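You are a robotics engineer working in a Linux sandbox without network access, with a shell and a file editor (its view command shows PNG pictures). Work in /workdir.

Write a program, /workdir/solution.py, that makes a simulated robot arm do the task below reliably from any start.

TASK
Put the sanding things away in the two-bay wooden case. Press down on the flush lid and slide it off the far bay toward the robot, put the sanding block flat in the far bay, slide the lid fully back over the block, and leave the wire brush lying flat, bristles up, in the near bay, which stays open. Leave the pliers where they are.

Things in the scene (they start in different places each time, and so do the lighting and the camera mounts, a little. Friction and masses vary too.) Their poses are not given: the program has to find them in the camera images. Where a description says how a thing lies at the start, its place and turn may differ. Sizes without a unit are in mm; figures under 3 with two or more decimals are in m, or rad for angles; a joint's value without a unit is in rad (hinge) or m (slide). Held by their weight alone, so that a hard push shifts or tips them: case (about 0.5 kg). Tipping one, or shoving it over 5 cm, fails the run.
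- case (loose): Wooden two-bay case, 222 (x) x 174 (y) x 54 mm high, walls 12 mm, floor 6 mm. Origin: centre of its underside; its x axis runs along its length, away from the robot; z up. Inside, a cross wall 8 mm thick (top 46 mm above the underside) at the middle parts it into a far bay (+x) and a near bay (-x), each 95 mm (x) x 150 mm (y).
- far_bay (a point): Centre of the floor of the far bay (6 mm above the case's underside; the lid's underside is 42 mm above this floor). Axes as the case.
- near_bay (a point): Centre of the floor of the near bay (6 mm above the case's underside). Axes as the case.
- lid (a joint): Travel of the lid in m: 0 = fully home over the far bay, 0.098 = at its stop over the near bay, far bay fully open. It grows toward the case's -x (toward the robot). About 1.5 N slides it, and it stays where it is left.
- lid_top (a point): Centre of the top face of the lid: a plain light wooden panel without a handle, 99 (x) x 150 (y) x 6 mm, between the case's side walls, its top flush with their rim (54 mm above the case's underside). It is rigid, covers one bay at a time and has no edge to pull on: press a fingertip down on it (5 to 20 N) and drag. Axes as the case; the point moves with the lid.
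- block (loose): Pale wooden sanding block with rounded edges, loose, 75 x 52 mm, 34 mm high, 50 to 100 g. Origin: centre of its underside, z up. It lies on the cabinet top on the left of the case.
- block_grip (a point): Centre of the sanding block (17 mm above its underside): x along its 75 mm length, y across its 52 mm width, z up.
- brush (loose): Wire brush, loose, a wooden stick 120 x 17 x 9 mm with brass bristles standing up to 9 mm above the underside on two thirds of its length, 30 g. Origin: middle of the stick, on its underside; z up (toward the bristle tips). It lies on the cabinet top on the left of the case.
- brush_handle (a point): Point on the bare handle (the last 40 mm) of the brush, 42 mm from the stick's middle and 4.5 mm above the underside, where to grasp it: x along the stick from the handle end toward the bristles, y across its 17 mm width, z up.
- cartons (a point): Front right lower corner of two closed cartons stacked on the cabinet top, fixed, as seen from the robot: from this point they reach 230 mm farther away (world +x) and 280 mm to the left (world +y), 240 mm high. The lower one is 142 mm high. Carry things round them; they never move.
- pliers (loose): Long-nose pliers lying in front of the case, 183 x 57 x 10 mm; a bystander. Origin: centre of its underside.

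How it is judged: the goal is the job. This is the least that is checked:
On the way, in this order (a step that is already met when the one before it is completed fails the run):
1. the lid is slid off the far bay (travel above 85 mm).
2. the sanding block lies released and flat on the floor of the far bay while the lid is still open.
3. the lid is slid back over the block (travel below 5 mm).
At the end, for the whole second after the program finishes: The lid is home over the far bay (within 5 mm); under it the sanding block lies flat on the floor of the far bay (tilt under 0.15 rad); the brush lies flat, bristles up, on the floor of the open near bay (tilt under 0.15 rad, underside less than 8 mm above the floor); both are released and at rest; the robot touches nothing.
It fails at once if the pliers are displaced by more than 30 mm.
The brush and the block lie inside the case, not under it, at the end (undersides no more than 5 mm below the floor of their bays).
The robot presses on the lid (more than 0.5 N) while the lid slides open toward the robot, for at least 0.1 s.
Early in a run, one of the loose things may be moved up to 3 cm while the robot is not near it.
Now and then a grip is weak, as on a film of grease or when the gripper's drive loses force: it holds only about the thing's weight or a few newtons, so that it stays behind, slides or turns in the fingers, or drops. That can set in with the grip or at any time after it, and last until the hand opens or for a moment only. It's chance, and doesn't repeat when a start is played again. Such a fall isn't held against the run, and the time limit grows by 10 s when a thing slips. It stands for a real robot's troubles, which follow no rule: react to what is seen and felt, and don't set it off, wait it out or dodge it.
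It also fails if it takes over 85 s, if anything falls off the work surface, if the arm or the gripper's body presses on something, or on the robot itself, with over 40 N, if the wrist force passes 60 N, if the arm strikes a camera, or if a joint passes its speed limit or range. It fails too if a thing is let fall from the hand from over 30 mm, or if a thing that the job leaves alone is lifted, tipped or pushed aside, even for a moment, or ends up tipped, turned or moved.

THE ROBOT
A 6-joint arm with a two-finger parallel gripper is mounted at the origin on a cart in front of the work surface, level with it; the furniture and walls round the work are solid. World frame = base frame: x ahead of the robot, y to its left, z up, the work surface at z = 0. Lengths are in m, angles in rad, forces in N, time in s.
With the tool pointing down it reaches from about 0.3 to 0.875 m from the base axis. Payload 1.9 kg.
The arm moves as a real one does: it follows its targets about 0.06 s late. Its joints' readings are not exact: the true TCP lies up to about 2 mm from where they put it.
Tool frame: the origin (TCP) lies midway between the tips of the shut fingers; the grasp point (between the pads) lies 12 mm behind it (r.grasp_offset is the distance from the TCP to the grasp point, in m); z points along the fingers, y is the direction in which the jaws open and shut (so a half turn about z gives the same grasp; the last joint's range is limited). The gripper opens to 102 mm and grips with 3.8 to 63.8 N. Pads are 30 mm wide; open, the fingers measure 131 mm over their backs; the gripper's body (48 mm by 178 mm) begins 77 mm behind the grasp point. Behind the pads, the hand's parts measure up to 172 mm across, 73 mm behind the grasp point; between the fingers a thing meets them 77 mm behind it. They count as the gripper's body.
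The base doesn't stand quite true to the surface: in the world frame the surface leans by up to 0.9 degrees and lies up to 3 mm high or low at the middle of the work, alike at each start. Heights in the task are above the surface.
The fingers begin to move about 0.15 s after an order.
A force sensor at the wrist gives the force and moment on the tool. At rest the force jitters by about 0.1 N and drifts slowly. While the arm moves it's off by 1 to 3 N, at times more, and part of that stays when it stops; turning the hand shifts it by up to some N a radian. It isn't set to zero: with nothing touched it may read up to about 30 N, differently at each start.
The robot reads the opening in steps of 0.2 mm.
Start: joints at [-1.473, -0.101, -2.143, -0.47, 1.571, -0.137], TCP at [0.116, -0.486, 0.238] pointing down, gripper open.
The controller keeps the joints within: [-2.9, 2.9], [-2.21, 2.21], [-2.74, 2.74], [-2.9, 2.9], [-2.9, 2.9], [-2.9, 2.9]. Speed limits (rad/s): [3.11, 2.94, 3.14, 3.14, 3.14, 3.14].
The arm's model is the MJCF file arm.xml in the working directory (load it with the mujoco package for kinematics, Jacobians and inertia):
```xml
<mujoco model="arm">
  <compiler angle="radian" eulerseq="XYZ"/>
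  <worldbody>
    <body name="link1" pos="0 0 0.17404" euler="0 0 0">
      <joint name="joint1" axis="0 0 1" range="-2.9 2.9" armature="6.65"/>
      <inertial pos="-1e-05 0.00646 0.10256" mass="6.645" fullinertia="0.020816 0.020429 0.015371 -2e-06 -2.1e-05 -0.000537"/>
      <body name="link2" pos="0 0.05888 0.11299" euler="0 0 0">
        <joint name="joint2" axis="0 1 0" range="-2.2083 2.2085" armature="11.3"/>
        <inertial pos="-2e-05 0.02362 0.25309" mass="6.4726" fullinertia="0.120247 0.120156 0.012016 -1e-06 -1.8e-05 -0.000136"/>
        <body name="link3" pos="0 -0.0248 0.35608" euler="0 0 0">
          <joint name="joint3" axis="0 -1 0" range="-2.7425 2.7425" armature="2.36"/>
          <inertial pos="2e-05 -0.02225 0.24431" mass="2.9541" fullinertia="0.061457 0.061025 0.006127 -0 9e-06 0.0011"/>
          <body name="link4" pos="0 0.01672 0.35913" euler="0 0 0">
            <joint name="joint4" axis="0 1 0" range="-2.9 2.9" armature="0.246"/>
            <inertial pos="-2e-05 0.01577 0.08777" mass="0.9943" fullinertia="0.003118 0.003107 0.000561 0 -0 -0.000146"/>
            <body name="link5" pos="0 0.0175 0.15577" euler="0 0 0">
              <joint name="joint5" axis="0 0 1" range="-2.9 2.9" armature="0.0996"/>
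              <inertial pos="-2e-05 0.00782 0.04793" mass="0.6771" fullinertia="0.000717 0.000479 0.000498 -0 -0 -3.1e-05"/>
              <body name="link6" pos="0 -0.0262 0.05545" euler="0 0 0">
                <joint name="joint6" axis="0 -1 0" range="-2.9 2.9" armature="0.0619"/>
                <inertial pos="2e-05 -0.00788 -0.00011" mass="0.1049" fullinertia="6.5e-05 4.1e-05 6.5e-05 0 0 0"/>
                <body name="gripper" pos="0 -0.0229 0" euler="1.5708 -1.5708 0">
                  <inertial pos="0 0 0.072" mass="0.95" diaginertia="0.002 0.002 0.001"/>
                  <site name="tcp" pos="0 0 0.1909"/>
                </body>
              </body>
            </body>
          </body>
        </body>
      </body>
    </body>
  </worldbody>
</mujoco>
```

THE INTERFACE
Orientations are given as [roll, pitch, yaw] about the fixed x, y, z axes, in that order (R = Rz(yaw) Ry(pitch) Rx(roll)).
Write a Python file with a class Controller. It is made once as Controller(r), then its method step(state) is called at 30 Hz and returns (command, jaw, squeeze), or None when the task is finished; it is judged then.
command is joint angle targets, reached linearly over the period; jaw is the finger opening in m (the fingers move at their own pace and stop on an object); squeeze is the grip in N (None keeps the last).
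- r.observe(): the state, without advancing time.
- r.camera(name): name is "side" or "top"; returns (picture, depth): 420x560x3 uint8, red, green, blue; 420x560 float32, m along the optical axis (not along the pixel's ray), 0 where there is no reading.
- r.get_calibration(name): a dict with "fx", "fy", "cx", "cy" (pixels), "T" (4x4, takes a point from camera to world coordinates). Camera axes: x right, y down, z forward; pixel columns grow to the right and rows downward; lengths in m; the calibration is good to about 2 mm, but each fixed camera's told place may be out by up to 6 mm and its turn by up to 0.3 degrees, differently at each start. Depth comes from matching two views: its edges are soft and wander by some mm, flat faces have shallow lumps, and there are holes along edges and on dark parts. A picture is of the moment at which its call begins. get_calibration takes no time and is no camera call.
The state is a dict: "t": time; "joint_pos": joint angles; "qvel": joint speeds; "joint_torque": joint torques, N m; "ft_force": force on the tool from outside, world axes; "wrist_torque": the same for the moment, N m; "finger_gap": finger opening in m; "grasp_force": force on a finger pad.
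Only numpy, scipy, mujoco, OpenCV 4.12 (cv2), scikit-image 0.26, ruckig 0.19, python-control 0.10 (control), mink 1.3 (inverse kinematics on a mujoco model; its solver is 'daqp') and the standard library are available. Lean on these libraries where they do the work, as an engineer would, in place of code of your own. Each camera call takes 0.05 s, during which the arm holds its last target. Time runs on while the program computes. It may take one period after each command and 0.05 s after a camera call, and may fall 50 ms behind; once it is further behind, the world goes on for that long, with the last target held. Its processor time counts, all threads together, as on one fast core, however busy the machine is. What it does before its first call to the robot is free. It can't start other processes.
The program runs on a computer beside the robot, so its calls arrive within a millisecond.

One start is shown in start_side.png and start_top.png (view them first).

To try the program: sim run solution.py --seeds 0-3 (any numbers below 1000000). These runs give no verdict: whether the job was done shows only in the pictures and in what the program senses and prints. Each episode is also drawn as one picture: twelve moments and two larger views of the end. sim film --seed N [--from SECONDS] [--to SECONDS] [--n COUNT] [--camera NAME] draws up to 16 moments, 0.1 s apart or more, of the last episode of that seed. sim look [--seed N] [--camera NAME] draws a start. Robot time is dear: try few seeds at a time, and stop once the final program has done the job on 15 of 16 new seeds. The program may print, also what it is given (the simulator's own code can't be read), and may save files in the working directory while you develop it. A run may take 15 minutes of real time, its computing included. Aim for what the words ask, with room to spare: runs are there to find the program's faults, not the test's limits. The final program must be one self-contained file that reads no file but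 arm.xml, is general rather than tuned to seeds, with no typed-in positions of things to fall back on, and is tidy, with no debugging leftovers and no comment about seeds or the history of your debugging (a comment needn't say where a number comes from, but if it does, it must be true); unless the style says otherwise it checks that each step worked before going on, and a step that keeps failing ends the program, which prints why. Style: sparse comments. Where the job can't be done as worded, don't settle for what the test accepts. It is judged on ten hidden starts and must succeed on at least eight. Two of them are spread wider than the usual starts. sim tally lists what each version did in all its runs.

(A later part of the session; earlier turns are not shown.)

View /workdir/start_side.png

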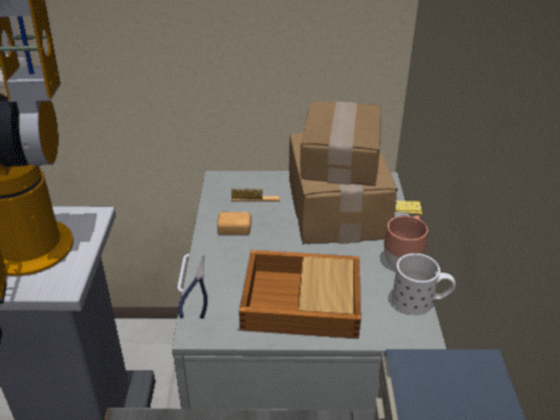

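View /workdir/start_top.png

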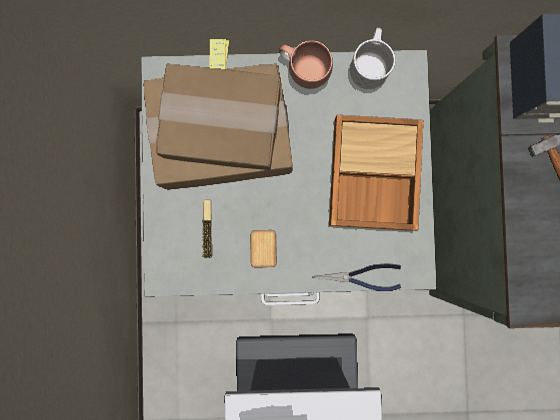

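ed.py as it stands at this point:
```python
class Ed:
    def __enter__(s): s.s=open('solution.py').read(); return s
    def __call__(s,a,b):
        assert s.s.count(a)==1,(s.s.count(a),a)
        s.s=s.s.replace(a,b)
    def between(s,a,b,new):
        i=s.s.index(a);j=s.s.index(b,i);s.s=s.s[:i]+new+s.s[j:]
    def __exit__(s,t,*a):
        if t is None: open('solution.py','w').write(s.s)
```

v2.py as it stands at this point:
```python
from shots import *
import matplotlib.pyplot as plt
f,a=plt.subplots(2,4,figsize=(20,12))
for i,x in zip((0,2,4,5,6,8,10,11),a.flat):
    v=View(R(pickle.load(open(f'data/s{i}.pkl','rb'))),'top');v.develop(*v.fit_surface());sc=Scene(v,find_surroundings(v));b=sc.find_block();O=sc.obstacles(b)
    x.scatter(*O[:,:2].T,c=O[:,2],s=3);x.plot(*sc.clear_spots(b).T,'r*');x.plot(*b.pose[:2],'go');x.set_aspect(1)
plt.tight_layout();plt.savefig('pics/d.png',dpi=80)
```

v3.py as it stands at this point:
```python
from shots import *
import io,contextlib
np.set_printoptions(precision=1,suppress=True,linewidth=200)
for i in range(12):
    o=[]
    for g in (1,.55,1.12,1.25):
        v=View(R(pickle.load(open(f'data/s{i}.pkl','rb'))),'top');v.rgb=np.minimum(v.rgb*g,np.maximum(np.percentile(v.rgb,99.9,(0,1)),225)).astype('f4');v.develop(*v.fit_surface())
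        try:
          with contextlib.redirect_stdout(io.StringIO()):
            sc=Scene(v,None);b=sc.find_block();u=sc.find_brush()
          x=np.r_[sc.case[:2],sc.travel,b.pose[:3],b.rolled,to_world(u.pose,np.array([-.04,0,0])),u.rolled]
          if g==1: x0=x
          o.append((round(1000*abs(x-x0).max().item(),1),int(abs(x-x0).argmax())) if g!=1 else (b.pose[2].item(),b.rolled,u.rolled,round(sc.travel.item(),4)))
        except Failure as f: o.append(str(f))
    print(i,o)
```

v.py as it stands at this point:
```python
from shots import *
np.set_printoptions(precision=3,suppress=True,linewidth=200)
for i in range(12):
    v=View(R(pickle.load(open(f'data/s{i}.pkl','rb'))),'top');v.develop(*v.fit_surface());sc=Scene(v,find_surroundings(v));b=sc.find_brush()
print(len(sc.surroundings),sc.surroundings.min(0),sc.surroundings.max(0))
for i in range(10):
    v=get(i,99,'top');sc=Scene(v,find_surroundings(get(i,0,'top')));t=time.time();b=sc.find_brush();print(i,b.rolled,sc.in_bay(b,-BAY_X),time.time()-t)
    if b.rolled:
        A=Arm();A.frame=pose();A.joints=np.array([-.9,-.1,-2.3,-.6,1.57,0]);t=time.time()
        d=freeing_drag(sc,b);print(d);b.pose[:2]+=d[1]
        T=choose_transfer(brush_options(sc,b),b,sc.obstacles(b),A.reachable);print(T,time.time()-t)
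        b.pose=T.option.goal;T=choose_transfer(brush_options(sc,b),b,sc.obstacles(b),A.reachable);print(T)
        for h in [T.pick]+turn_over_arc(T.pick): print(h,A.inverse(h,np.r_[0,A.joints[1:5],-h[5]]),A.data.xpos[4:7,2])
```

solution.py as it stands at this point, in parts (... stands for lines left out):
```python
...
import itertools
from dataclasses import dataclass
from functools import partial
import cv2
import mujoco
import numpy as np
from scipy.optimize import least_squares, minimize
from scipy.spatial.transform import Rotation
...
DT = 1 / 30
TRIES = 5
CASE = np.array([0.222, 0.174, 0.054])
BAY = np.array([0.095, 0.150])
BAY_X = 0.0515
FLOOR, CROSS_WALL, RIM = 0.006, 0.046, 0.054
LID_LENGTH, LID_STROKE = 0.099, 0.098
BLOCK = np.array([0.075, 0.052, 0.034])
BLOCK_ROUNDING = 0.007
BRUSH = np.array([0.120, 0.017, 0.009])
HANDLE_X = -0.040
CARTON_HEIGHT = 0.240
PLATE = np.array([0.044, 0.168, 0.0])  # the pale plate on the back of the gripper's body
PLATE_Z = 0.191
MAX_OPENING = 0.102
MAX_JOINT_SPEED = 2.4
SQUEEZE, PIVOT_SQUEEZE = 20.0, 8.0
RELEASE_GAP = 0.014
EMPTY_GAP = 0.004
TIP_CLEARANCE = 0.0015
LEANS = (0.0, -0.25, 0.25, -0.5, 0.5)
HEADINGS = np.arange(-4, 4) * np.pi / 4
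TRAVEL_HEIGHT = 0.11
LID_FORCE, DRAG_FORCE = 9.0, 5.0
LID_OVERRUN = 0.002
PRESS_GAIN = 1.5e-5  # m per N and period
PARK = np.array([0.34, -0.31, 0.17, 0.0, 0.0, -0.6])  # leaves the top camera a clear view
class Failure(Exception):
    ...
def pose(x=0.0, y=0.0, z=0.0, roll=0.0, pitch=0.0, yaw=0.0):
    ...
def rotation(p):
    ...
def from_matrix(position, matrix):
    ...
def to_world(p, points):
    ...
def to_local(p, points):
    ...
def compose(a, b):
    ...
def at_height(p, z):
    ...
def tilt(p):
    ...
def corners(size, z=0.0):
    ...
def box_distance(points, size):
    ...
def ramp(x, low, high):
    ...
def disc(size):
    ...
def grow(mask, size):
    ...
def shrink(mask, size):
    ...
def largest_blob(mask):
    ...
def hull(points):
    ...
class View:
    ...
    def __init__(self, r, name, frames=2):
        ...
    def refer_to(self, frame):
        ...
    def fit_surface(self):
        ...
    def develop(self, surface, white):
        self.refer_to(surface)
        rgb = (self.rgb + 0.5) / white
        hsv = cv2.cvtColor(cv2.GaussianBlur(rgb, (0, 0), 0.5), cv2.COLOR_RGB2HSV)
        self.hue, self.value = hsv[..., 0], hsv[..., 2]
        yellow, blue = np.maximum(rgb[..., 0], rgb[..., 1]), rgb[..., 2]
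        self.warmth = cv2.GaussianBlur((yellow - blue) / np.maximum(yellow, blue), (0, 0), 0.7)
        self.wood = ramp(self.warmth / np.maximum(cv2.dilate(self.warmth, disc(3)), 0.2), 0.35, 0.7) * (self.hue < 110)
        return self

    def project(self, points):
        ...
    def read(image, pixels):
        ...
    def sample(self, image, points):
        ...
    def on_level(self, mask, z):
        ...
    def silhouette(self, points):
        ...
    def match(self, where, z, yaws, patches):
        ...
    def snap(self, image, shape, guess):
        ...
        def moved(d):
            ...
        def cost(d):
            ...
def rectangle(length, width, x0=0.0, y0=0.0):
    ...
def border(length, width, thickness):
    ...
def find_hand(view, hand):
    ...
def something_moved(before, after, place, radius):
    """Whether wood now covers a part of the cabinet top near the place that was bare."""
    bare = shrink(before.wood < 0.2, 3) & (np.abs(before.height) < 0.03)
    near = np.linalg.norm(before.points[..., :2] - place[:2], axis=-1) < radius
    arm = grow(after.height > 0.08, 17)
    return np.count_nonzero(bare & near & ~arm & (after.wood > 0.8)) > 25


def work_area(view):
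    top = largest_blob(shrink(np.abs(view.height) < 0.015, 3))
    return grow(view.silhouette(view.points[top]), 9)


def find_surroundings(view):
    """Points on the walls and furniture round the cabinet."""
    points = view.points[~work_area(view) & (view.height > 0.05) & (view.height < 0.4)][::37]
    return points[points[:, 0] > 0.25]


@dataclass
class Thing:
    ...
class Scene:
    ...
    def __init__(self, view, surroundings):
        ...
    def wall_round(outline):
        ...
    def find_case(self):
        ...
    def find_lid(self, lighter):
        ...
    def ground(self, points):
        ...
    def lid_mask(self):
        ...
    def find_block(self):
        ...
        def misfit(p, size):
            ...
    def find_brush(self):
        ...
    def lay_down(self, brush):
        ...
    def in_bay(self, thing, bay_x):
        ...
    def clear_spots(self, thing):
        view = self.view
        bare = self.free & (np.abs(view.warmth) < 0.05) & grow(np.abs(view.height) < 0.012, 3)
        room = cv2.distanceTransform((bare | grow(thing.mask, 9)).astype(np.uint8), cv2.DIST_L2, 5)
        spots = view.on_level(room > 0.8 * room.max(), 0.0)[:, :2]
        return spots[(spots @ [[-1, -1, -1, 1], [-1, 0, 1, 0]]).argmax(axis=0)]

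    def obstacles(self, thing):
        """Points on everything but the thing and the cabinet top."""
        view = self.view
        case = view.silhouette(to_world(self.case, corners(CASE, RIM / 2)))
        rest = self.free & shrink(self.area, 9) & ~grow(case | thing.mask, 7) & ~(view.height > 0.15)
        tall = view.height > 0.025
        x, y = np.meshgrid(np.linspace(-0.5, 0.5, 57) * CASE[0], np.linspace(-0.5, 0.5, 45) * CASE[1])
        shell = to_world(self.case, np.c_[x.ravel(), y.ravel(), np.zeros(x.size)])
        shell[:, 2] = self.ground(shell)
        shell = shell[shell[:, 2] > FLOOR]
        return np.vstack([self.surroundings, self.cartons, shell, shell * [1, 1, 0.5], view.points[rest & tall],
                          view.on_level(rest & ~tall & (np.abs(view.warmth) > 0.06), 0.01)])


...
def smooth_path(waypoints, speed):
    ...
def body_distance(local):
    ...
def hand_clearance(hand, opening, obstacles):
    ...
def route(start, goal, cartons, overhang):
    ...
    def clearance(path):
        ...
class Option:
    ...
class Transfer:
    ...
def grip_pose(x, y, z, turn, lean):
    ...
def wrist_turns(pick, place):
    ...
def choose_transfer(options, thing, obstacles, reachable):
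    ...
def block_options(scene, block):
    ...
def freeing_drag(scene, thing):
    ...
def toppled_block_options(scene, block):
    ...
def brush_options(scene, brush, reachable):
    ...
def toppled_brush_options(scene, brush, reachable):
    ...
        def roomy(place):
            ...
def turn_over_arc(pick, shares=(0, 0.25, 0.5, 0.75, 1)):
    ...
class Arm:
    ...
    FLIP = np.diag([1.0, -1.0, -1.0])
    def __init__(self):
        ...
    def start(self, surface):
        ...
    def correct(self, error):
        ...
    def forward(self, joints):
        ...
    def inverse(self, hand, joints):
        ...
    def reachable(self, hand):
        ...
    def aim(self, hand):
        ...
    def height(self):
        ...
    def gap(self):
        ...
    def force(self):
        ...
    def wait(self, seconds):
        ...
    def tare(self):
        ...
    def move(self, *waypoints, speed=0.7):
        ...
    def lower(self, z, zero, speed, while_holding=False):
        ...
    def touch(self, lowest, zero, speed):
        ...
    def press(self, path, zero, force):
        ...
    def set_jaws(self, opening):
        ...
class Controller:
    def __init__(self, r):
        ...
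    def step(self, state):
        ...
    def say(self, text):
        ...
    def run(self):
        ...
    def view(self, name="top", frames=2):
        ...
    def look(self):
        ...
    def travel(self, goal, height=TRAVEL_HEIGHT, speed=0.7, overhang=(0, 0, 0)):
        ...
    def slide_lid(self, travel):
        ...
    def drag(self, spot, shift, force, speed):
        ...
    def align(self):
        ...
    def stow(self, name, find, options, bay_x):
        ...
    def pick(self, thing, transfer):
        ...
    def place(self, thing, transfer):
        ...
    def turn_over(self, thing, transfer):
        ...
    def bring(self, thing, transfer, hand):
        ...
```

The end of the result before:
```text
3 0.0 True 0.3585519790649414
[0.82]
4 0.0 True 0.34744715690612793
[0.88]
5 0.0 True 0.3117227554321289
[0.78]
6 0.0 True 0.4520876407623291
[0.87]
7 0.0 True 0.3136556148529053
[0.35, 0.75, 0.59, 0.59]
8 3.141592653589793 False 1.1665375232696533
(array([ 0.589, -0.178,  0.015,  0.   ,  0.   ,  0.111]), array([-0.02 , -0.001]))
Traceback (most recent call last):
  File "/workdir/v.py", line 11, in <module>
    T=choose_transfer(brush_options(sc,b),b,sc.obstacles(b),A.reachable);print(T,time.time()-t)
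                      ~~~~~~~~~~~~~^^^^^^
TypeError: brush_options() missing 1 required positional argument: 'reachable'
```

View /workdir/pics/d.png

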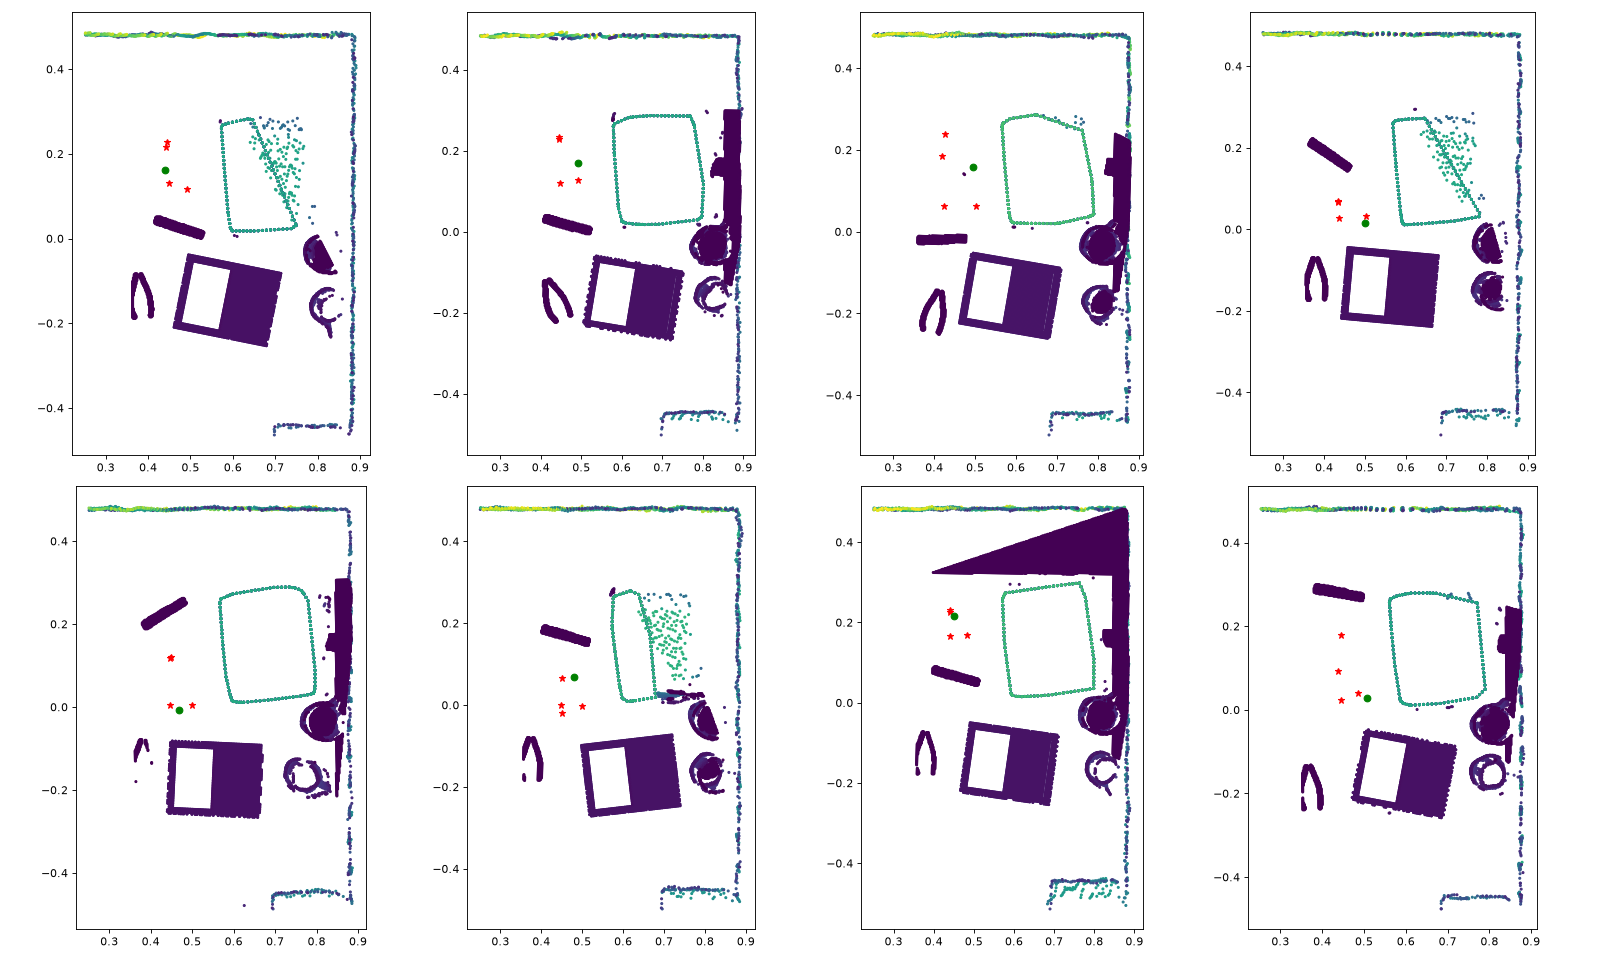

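```bash
cd /workdir; python - <<'E'
from ed import Ed
with Ed() as e:
    e.between("def work_area","def find_surr",'''def work_area(view):
    """Mask of the rectangle that the cabinet top fills."""
    top = largest_blob(shrink(view.grey & grow(np.abs(view.height) < 0.015, 3), 7))
    box = cv2.boxPoints(cv2.minAreaRect(view.on_level(top, 0.0)[:, :2].astype(np.float32)))
    return grow(view.silhouette(np.c_[box, np.zeros(4)]), 21)


''')
    e("        yellow, blue =","        self.grey = cv2.medianBlur(hsv[..., 1], 3) < 0.045\n        yellow, blue =")
    e("(np.abs(view.warmth) < 0.05)","view.grey")
    e("(np.abs(view.warmth) > 0.06)","~view.grey")
    e("""        rest = self.free & shrink(self.area, 9) & ~grow(case | thing.mask, 7) & ~(view.height > 0.15)
        tall = view.height > 0.025
""","""        rest = self.free & ~grow(case | thing.mask, 5) & (view.height > -0.01) & (view.height < 0.15)
        tall = rest & (view.height > 0.025) & ~grow(case | thing.mask, 17)
""")
    e("view.points[rest & tall]","view.points[tall]")
    e("rest & ~tall & ~view.grey","rest & ~view.grey")
E
python v2.py; sed -i 's/brush_options(sc,b)/brush_options(sc,b,A.reachable)/g' v.py; python v.py | tail -12; python v3.py
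```

View /workdir/pics/d.png

```text
[0.82]
4 0.0 False 0.506777286529541
[0.89]
5 0.0 True 0.5099639892578125
[0.78]
6 0.0 True 0.5134780406951904
[0.86]
7 0.0 True 0.5010621547698975
[0.75]
8 0.0 False 0.5156650543212891
[0.88]
9 0.0 False 0.48926615715026855
0 [(0.0, 0.0, 0.0, 0.001), (0.2, 7), (0.1, 7), (0.2, 7)]
1 [(0.0, 0.0, 0.0, 0.0015), (0.1, 8), (0.1, 8), (0.1, 8)]
2 [(0.0, 0.0, 0.0, 0.004), (0.1, 8), (0.5, 2), (0.5, 2)]
3 [(0.0, 0.0, 0.0, 0.0075), (0.0, 0), (0.5, 2), (1.0, 2)]
4 [(0.0, 0.0, 0.0, 0.0075), (0.5, 4), (2.2, 7), (3141.6, 10)]
5 [(0.0, 0.0, 0.0, 0.0025), (0.1, 4), (0.1, 8), (0.7, 4)]
6 [(0.0, 0.0, 0.0, 0.001), (0.0, 0), (0.1, 3), (532.1, 8)]
7 [(0.0, 0.0, 0.0, 0.001), (0.0, 4), (0.2, 8), (0.1, 8)]
8 [(0.0, 0.0, 0.0, 0.001), (0.1, 7), (0.3, 3), (3141.6, 10)]
9 [(0.0, 0.0, 0.0, 0.0065), (0.1, 8), (335.6, 7), (335.8, 7)]
10 [(0.0, 0.0, 0.0, 0.0065), (0.0, 0), (0.1, 8), (0.5, 2)]
11 [(0.0, 0.0, 0.0, 0.002), (0.5, 2), (0.5, 2), (0.5, 2)]
```

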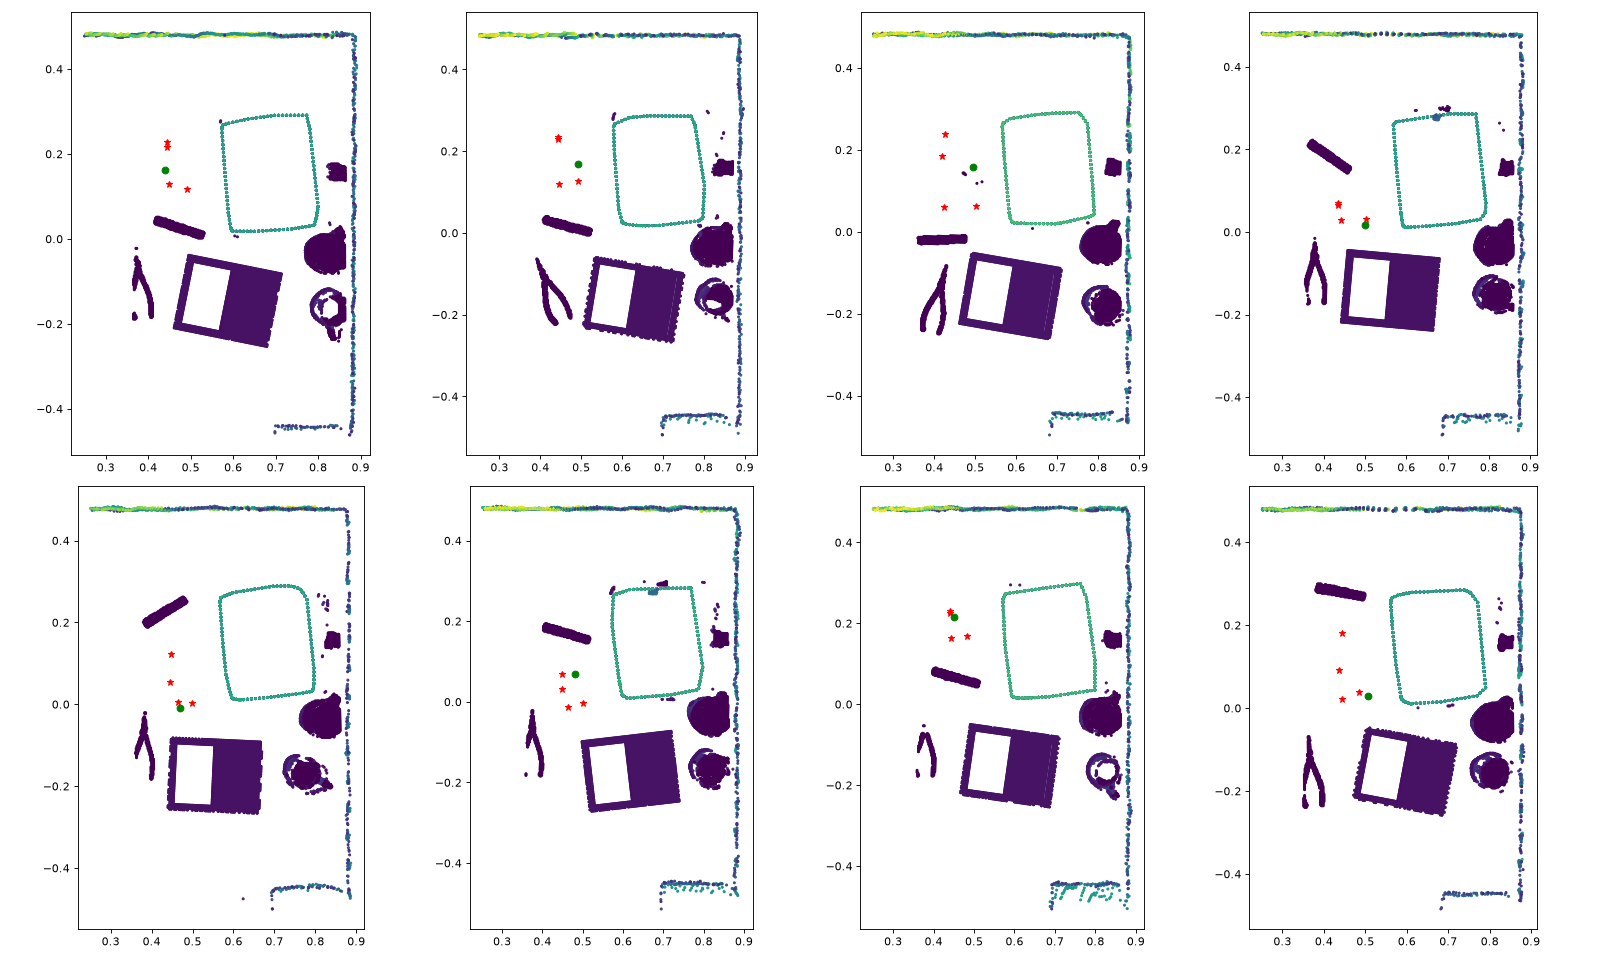

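```bash
cd /workdir; python - <<'E'
from ed import Ed
with Ed() as e:
    e("""    box = cv2.boxPoints(""","""    top = largest_blob(shrink(view.grey & grow(top, 19), 3))
    box = cv2.boxPoints(""")
    e("np.zeros(4)]), 21)","np.zeros(4)]), 3)")
    e("        self.case = self.find_case()\n","        self.case = self.find_case()\n        self.case_mask = view.silhouette(to_world(self.case, corners(CASE, RIM / 2)))\n        self.free |= self.case_mask\n")
    e("        case = view.silhouette(to_world(self.case, corners(CASE, RIM / 2)))\n","        known = self.case_mask | thing.mask\n")
    e("grow(case | thing.mask, 5)","grow(known, 7)")
    e("grow(case | thing.mask, 17)","grow(known, 17)")
    e(" * grow(self.free, 15)"," * grow(self.area, 25)")
    e("shrink(grow(mask & (cv2.blur(view.value, (3, 3)) > 0.4), 3), 3)","shrink(grow(mask, 3), 3)")
    e("alone = (pale, -0.6,","alone = (self.pale * ~self.lid_mask(), -0.6,")
    e("        _, centre, size = min(","        print('B',sorted((round(f[0]*1e6),f[2][2].item(),round(tilt(f[1]).item(),2)) for f in fits)[:2])#DBG\n        _, centre, size = min(")
E
python v.py | tail -42; python v3.py; python t.py | grep -v '^\['
```

```text
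[0.79]
[0.85]
[0.86]
[0.79]
[0.85]
[0.84]
[0.8]
[0.84]
[0.88]
[0.85]
[0.75]
[0.86]
1231 [ 0.251 -0.489  0.05 ] [0.882 0.487 0.392]
[0.8]
0 0.0 True 0.45023417472839355
[0.86]
1 0.0 True 0.3222384452819824
[0.83]
2 0.0 True 0.49965858459472656
[0.82]
3 0.0 True 0.38423800468444824
[0.82]
4 0.0 True 0.5179717540740967
[0.89]
5 0.0 True 0.4546182155609131
[0.77]
6 0.0 True 0.47966575622558594
[0.88]
7 0.0 True 0.3946802616119385
[0.35, 0.75, 0.59, 0.59]
8 3.141592653589793 False 1.3360319137573242
(array([ 0.589, -0.178,  0.015,  0.   ,  0.   ,  0.111]), array([-0.02 , -0.001]))
Transfer(option=Option(cost=np.float64(10.012622023175785), grip=array([0.   , 0.   , 0.002, 0.   , 0.   , 0.   ]), width=np.float64(0.017), goal=array([0.444, 0.055, 0.   , 0.   , 0.   , 1.571]), turn_over=False), pick=array([ 0.569, -0.179,  0.007,  0.   ,  0.   , -1.412]), place=array([ 0.444,  0.055,  0.002,  0.   ,  0.   , -1.571]), opening=np.float64(0.044)) 0.2275998592376709
Transfer(option=Option(cost=0, grip=array([-0.037,  0.   ,  0.012,  0.   , -0.8  ,  0.   ]), width=np.float64(0.017), goal=array([0.444, 0.055, 0.   , 0.   , 0.   , 1.571]), turn_over=True), pick=array([ 0.444,  0.018,  0.012,  0.   , -0.8  ,  1.571]), place=array([ 0.444,  0.018,  0.012,  0.   , -0.8  ,  1.571]), opening=np.float64(0.044))
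[ 0.444  0.018  0.012  0.    -0.8    1.571] [-0.48   0.446 -2.352 -0.783  2.261 -2.212] [0.27  0.203 0.161]
[0.444 0.041 0.083 0.    1.2   1.571] [ 0.405  0.439 -2.067 -0.143  0.542 -0.701] [0.32  0.209 0.16 ]
[0.444 0.07  0.07  0.    0.9   1.571] [ 0.393  0.38  -2.214 -0.574  0.762 -0.983] [0.311 0.243 0.203]
[0.444 0.093 0.052 0.    0.6   1.571] [ 0.337  0.373 -2.31  -0.889  1.009 -1.169] [0.297 0.262 0.229]
[0.444 0.107 0.03  0.    0.3   1.571] [ 0.238  0.413 -2.387 -1.156  1.28  -1.322] [0.275 0.264 0.234]
[0.444 0.113 0.007 0.    0.    1.571] [ 0.099  0.505 -2.441 -1.375  1.571 -1.472] [0.246 0.246 0.22 ]
[0.88]
9 0.0 True 0.5027930736541748
0 [(0.0, 0.0, 0.0, 0.001), (0.0, 0), (0.1, 7), (0.0, 1)]
1 [(0.0, 0.0, 0.0, 0.0015), (0.0, 0), (0.0, 8), (0.0, 1)]
2 [(0.0, 0.0, 0.0, 0.004), (0.1, 7), (0.5, 2), (0.5, 2)]
3 [(0.0, 0.0, 0.0, 0.0075), (0.0, 0), (0.5, 2), (1.0, 2)]
4 [(0.0, 0.0, 0.0, 0.0075), (0.5, 4), (0.9, 3), (3141.6, 10)]
5 [(0.0, 0.0, 0.0, 0.0025), (0.1, 4), (0.1, 7), (0.7, 4)]
6 [(0.0, 0.0, 0.0, 0.001), (0.0, 0), (0.1, 3), (1.3, 3)]
7 [(0.0, 0.0, 0.0, 0.001), (0.0, 4), (0.1, 7), (0.2, 8)]
8 [(0.0, 0.0, 0.0, 0.001), (0.1, 8), (0.3, 3), (3141.6, 10)]
9 [(0.0, 0.0, 0.0, 0.0065), (0.0, 7), (0.5, 2), (1.3, 3)]
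10 [(0.0, 0.0, 0.0, 0.0065), (0.0, 0), (0.0, 7), (0.5, 2)]
11 [(0.0, 0.0, 0.0, 0.002), (0.5, 2), (0.5, 2), (0.5, 2)]
B [(92, 0.034, 0.03), (699, 0.052, 0.3)]
0 [ 0.587 -0.146 -0.198] 0.001 [ 0.44   0.163  0.     0.     0.    -3.021] 0.034 [ 0.473  0.026  0.     0.    -0.     2.823] 9123 [0.044 0.208 0.067 0.309]
B [(125, 0.034, 0.09), (620, 0.052, 0.31)]
1 [ 0.599 -0.125  0.179] 0.0015 [0.488 0.233 0.    0.    0.    2.892] 0.034 [ 0.426  0.152  0.     0.    -0.    -3.194] 9192 [0.038 0.193 0.071 0.294]
B [(95, 0.034, 0.07), (763, 0.052, 0.08)]
2 [ 0.629 -0.163 -0.164] 0.004 [0.492 0.169 0.    0.    0.    2.725] 0.034 [ 0.466  0.017  0.     0.    -0.     2.872] 9316 [0.033 0.185 0.066 0.501]
B [(133, 0.034, 0.01), (781, 0.075, 0.74)]
3 [ 0.643 -0.18   0.033] 0.0075 [0.467 0.206 0.    0.    0.    2.986] 0.034 [ 0.473  0.131  0.     0.    -0.     3.07 ] 9041 [0.034 0.18  0.066 0.297]
B [(291, 0.034, 0.07), (630, 0.075, 0.59)]
4 [ 0.586 -0.157 -0.171] 0.0075 [0.495 0.158 0.    0.    0.    2.496] 0.034 [ 0.42  -0.019  0.     0.    -0.    -3.109] 9824 [0.035 0.183 0.06  0.488]
B [(106, 0.034, 0.01), (690, 0.075, 0.67)]
5 [ 0.561 -0.141 -0.09 ] 0.0025 [0.5   0.016 0.    0.    0.    2.839] 0.034 [ 0.414  0.182  0.     0.    -0.     2.536] 9560 [0.038 0.212 0.064 0.438]
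B [(181, 0.034, 0.0), (744, 0.075, 0.69)]
6 [ 0.555 -0.174 -0.047] 0.001 [ 0.469 -0.008  0.     0.     0.     2.999] 0.034 [ 0.432  0.225  0.     0.    -0.    -2.597] 9455 [0.034 0.212 0.073 0.459]
B [(93, 0.034, 0.03), (812, 0.075, 0.73)]
7 [ 0.565 -0.135 -0.106] 0.001 [ 0.478  0.132  0.     0.     0.    -3.003] 0.034 [ 0.489  0.023  0.     0.    -0.     2.682] 9418 [0.037 0.204 0.069 0.462]
B [(97, 0.034, 0.02), (699, 0.052, 0.21)]
8 [ 0.619 -0.172  0.116] 0.001 [0.481 0.068 0.    0.    0.    3.054] 0.034 [ 0.46   0.169  0.     0.    -0.     2.855] 9779 [0.031 0.205 0.06  0.408]
B [(124, 0.034, 0.01), (794, 0.075, 0.71)]
9 [ 0.597 -0.123  0.109] 0.0065 [ 0.478  0.095  0.     0.     0.    -2.682] 0.034 [ 0.483  0.272  0.     0.    -0.     3.009] 9247 [0.034 0.187 0.071 0.457]
B [(114, 0.034, 0.07), (722, 0.052, 0.24)]
10 [ 0.589 -0.152 -0.142] 0.0065 [ 0.45   0.217  0.     0.     0.    -2.873] 0.034 [ 0.455  0.066  0.     0.    -0.     2.865] 9030 [0.035 0.209 0.066 0.438]
B [(194, 0.034, 0.05), (687, 0.052, 0.28)]
11 [ 0.596 -0.153 -0.187] 0.0015 [0.506 0.029 0.    0.    0.    2.377] 0.034 [ 0.441  0.279  0.     0.    -0.     2.951] 9838 [0.033 0.192 0.074 0.388]
```

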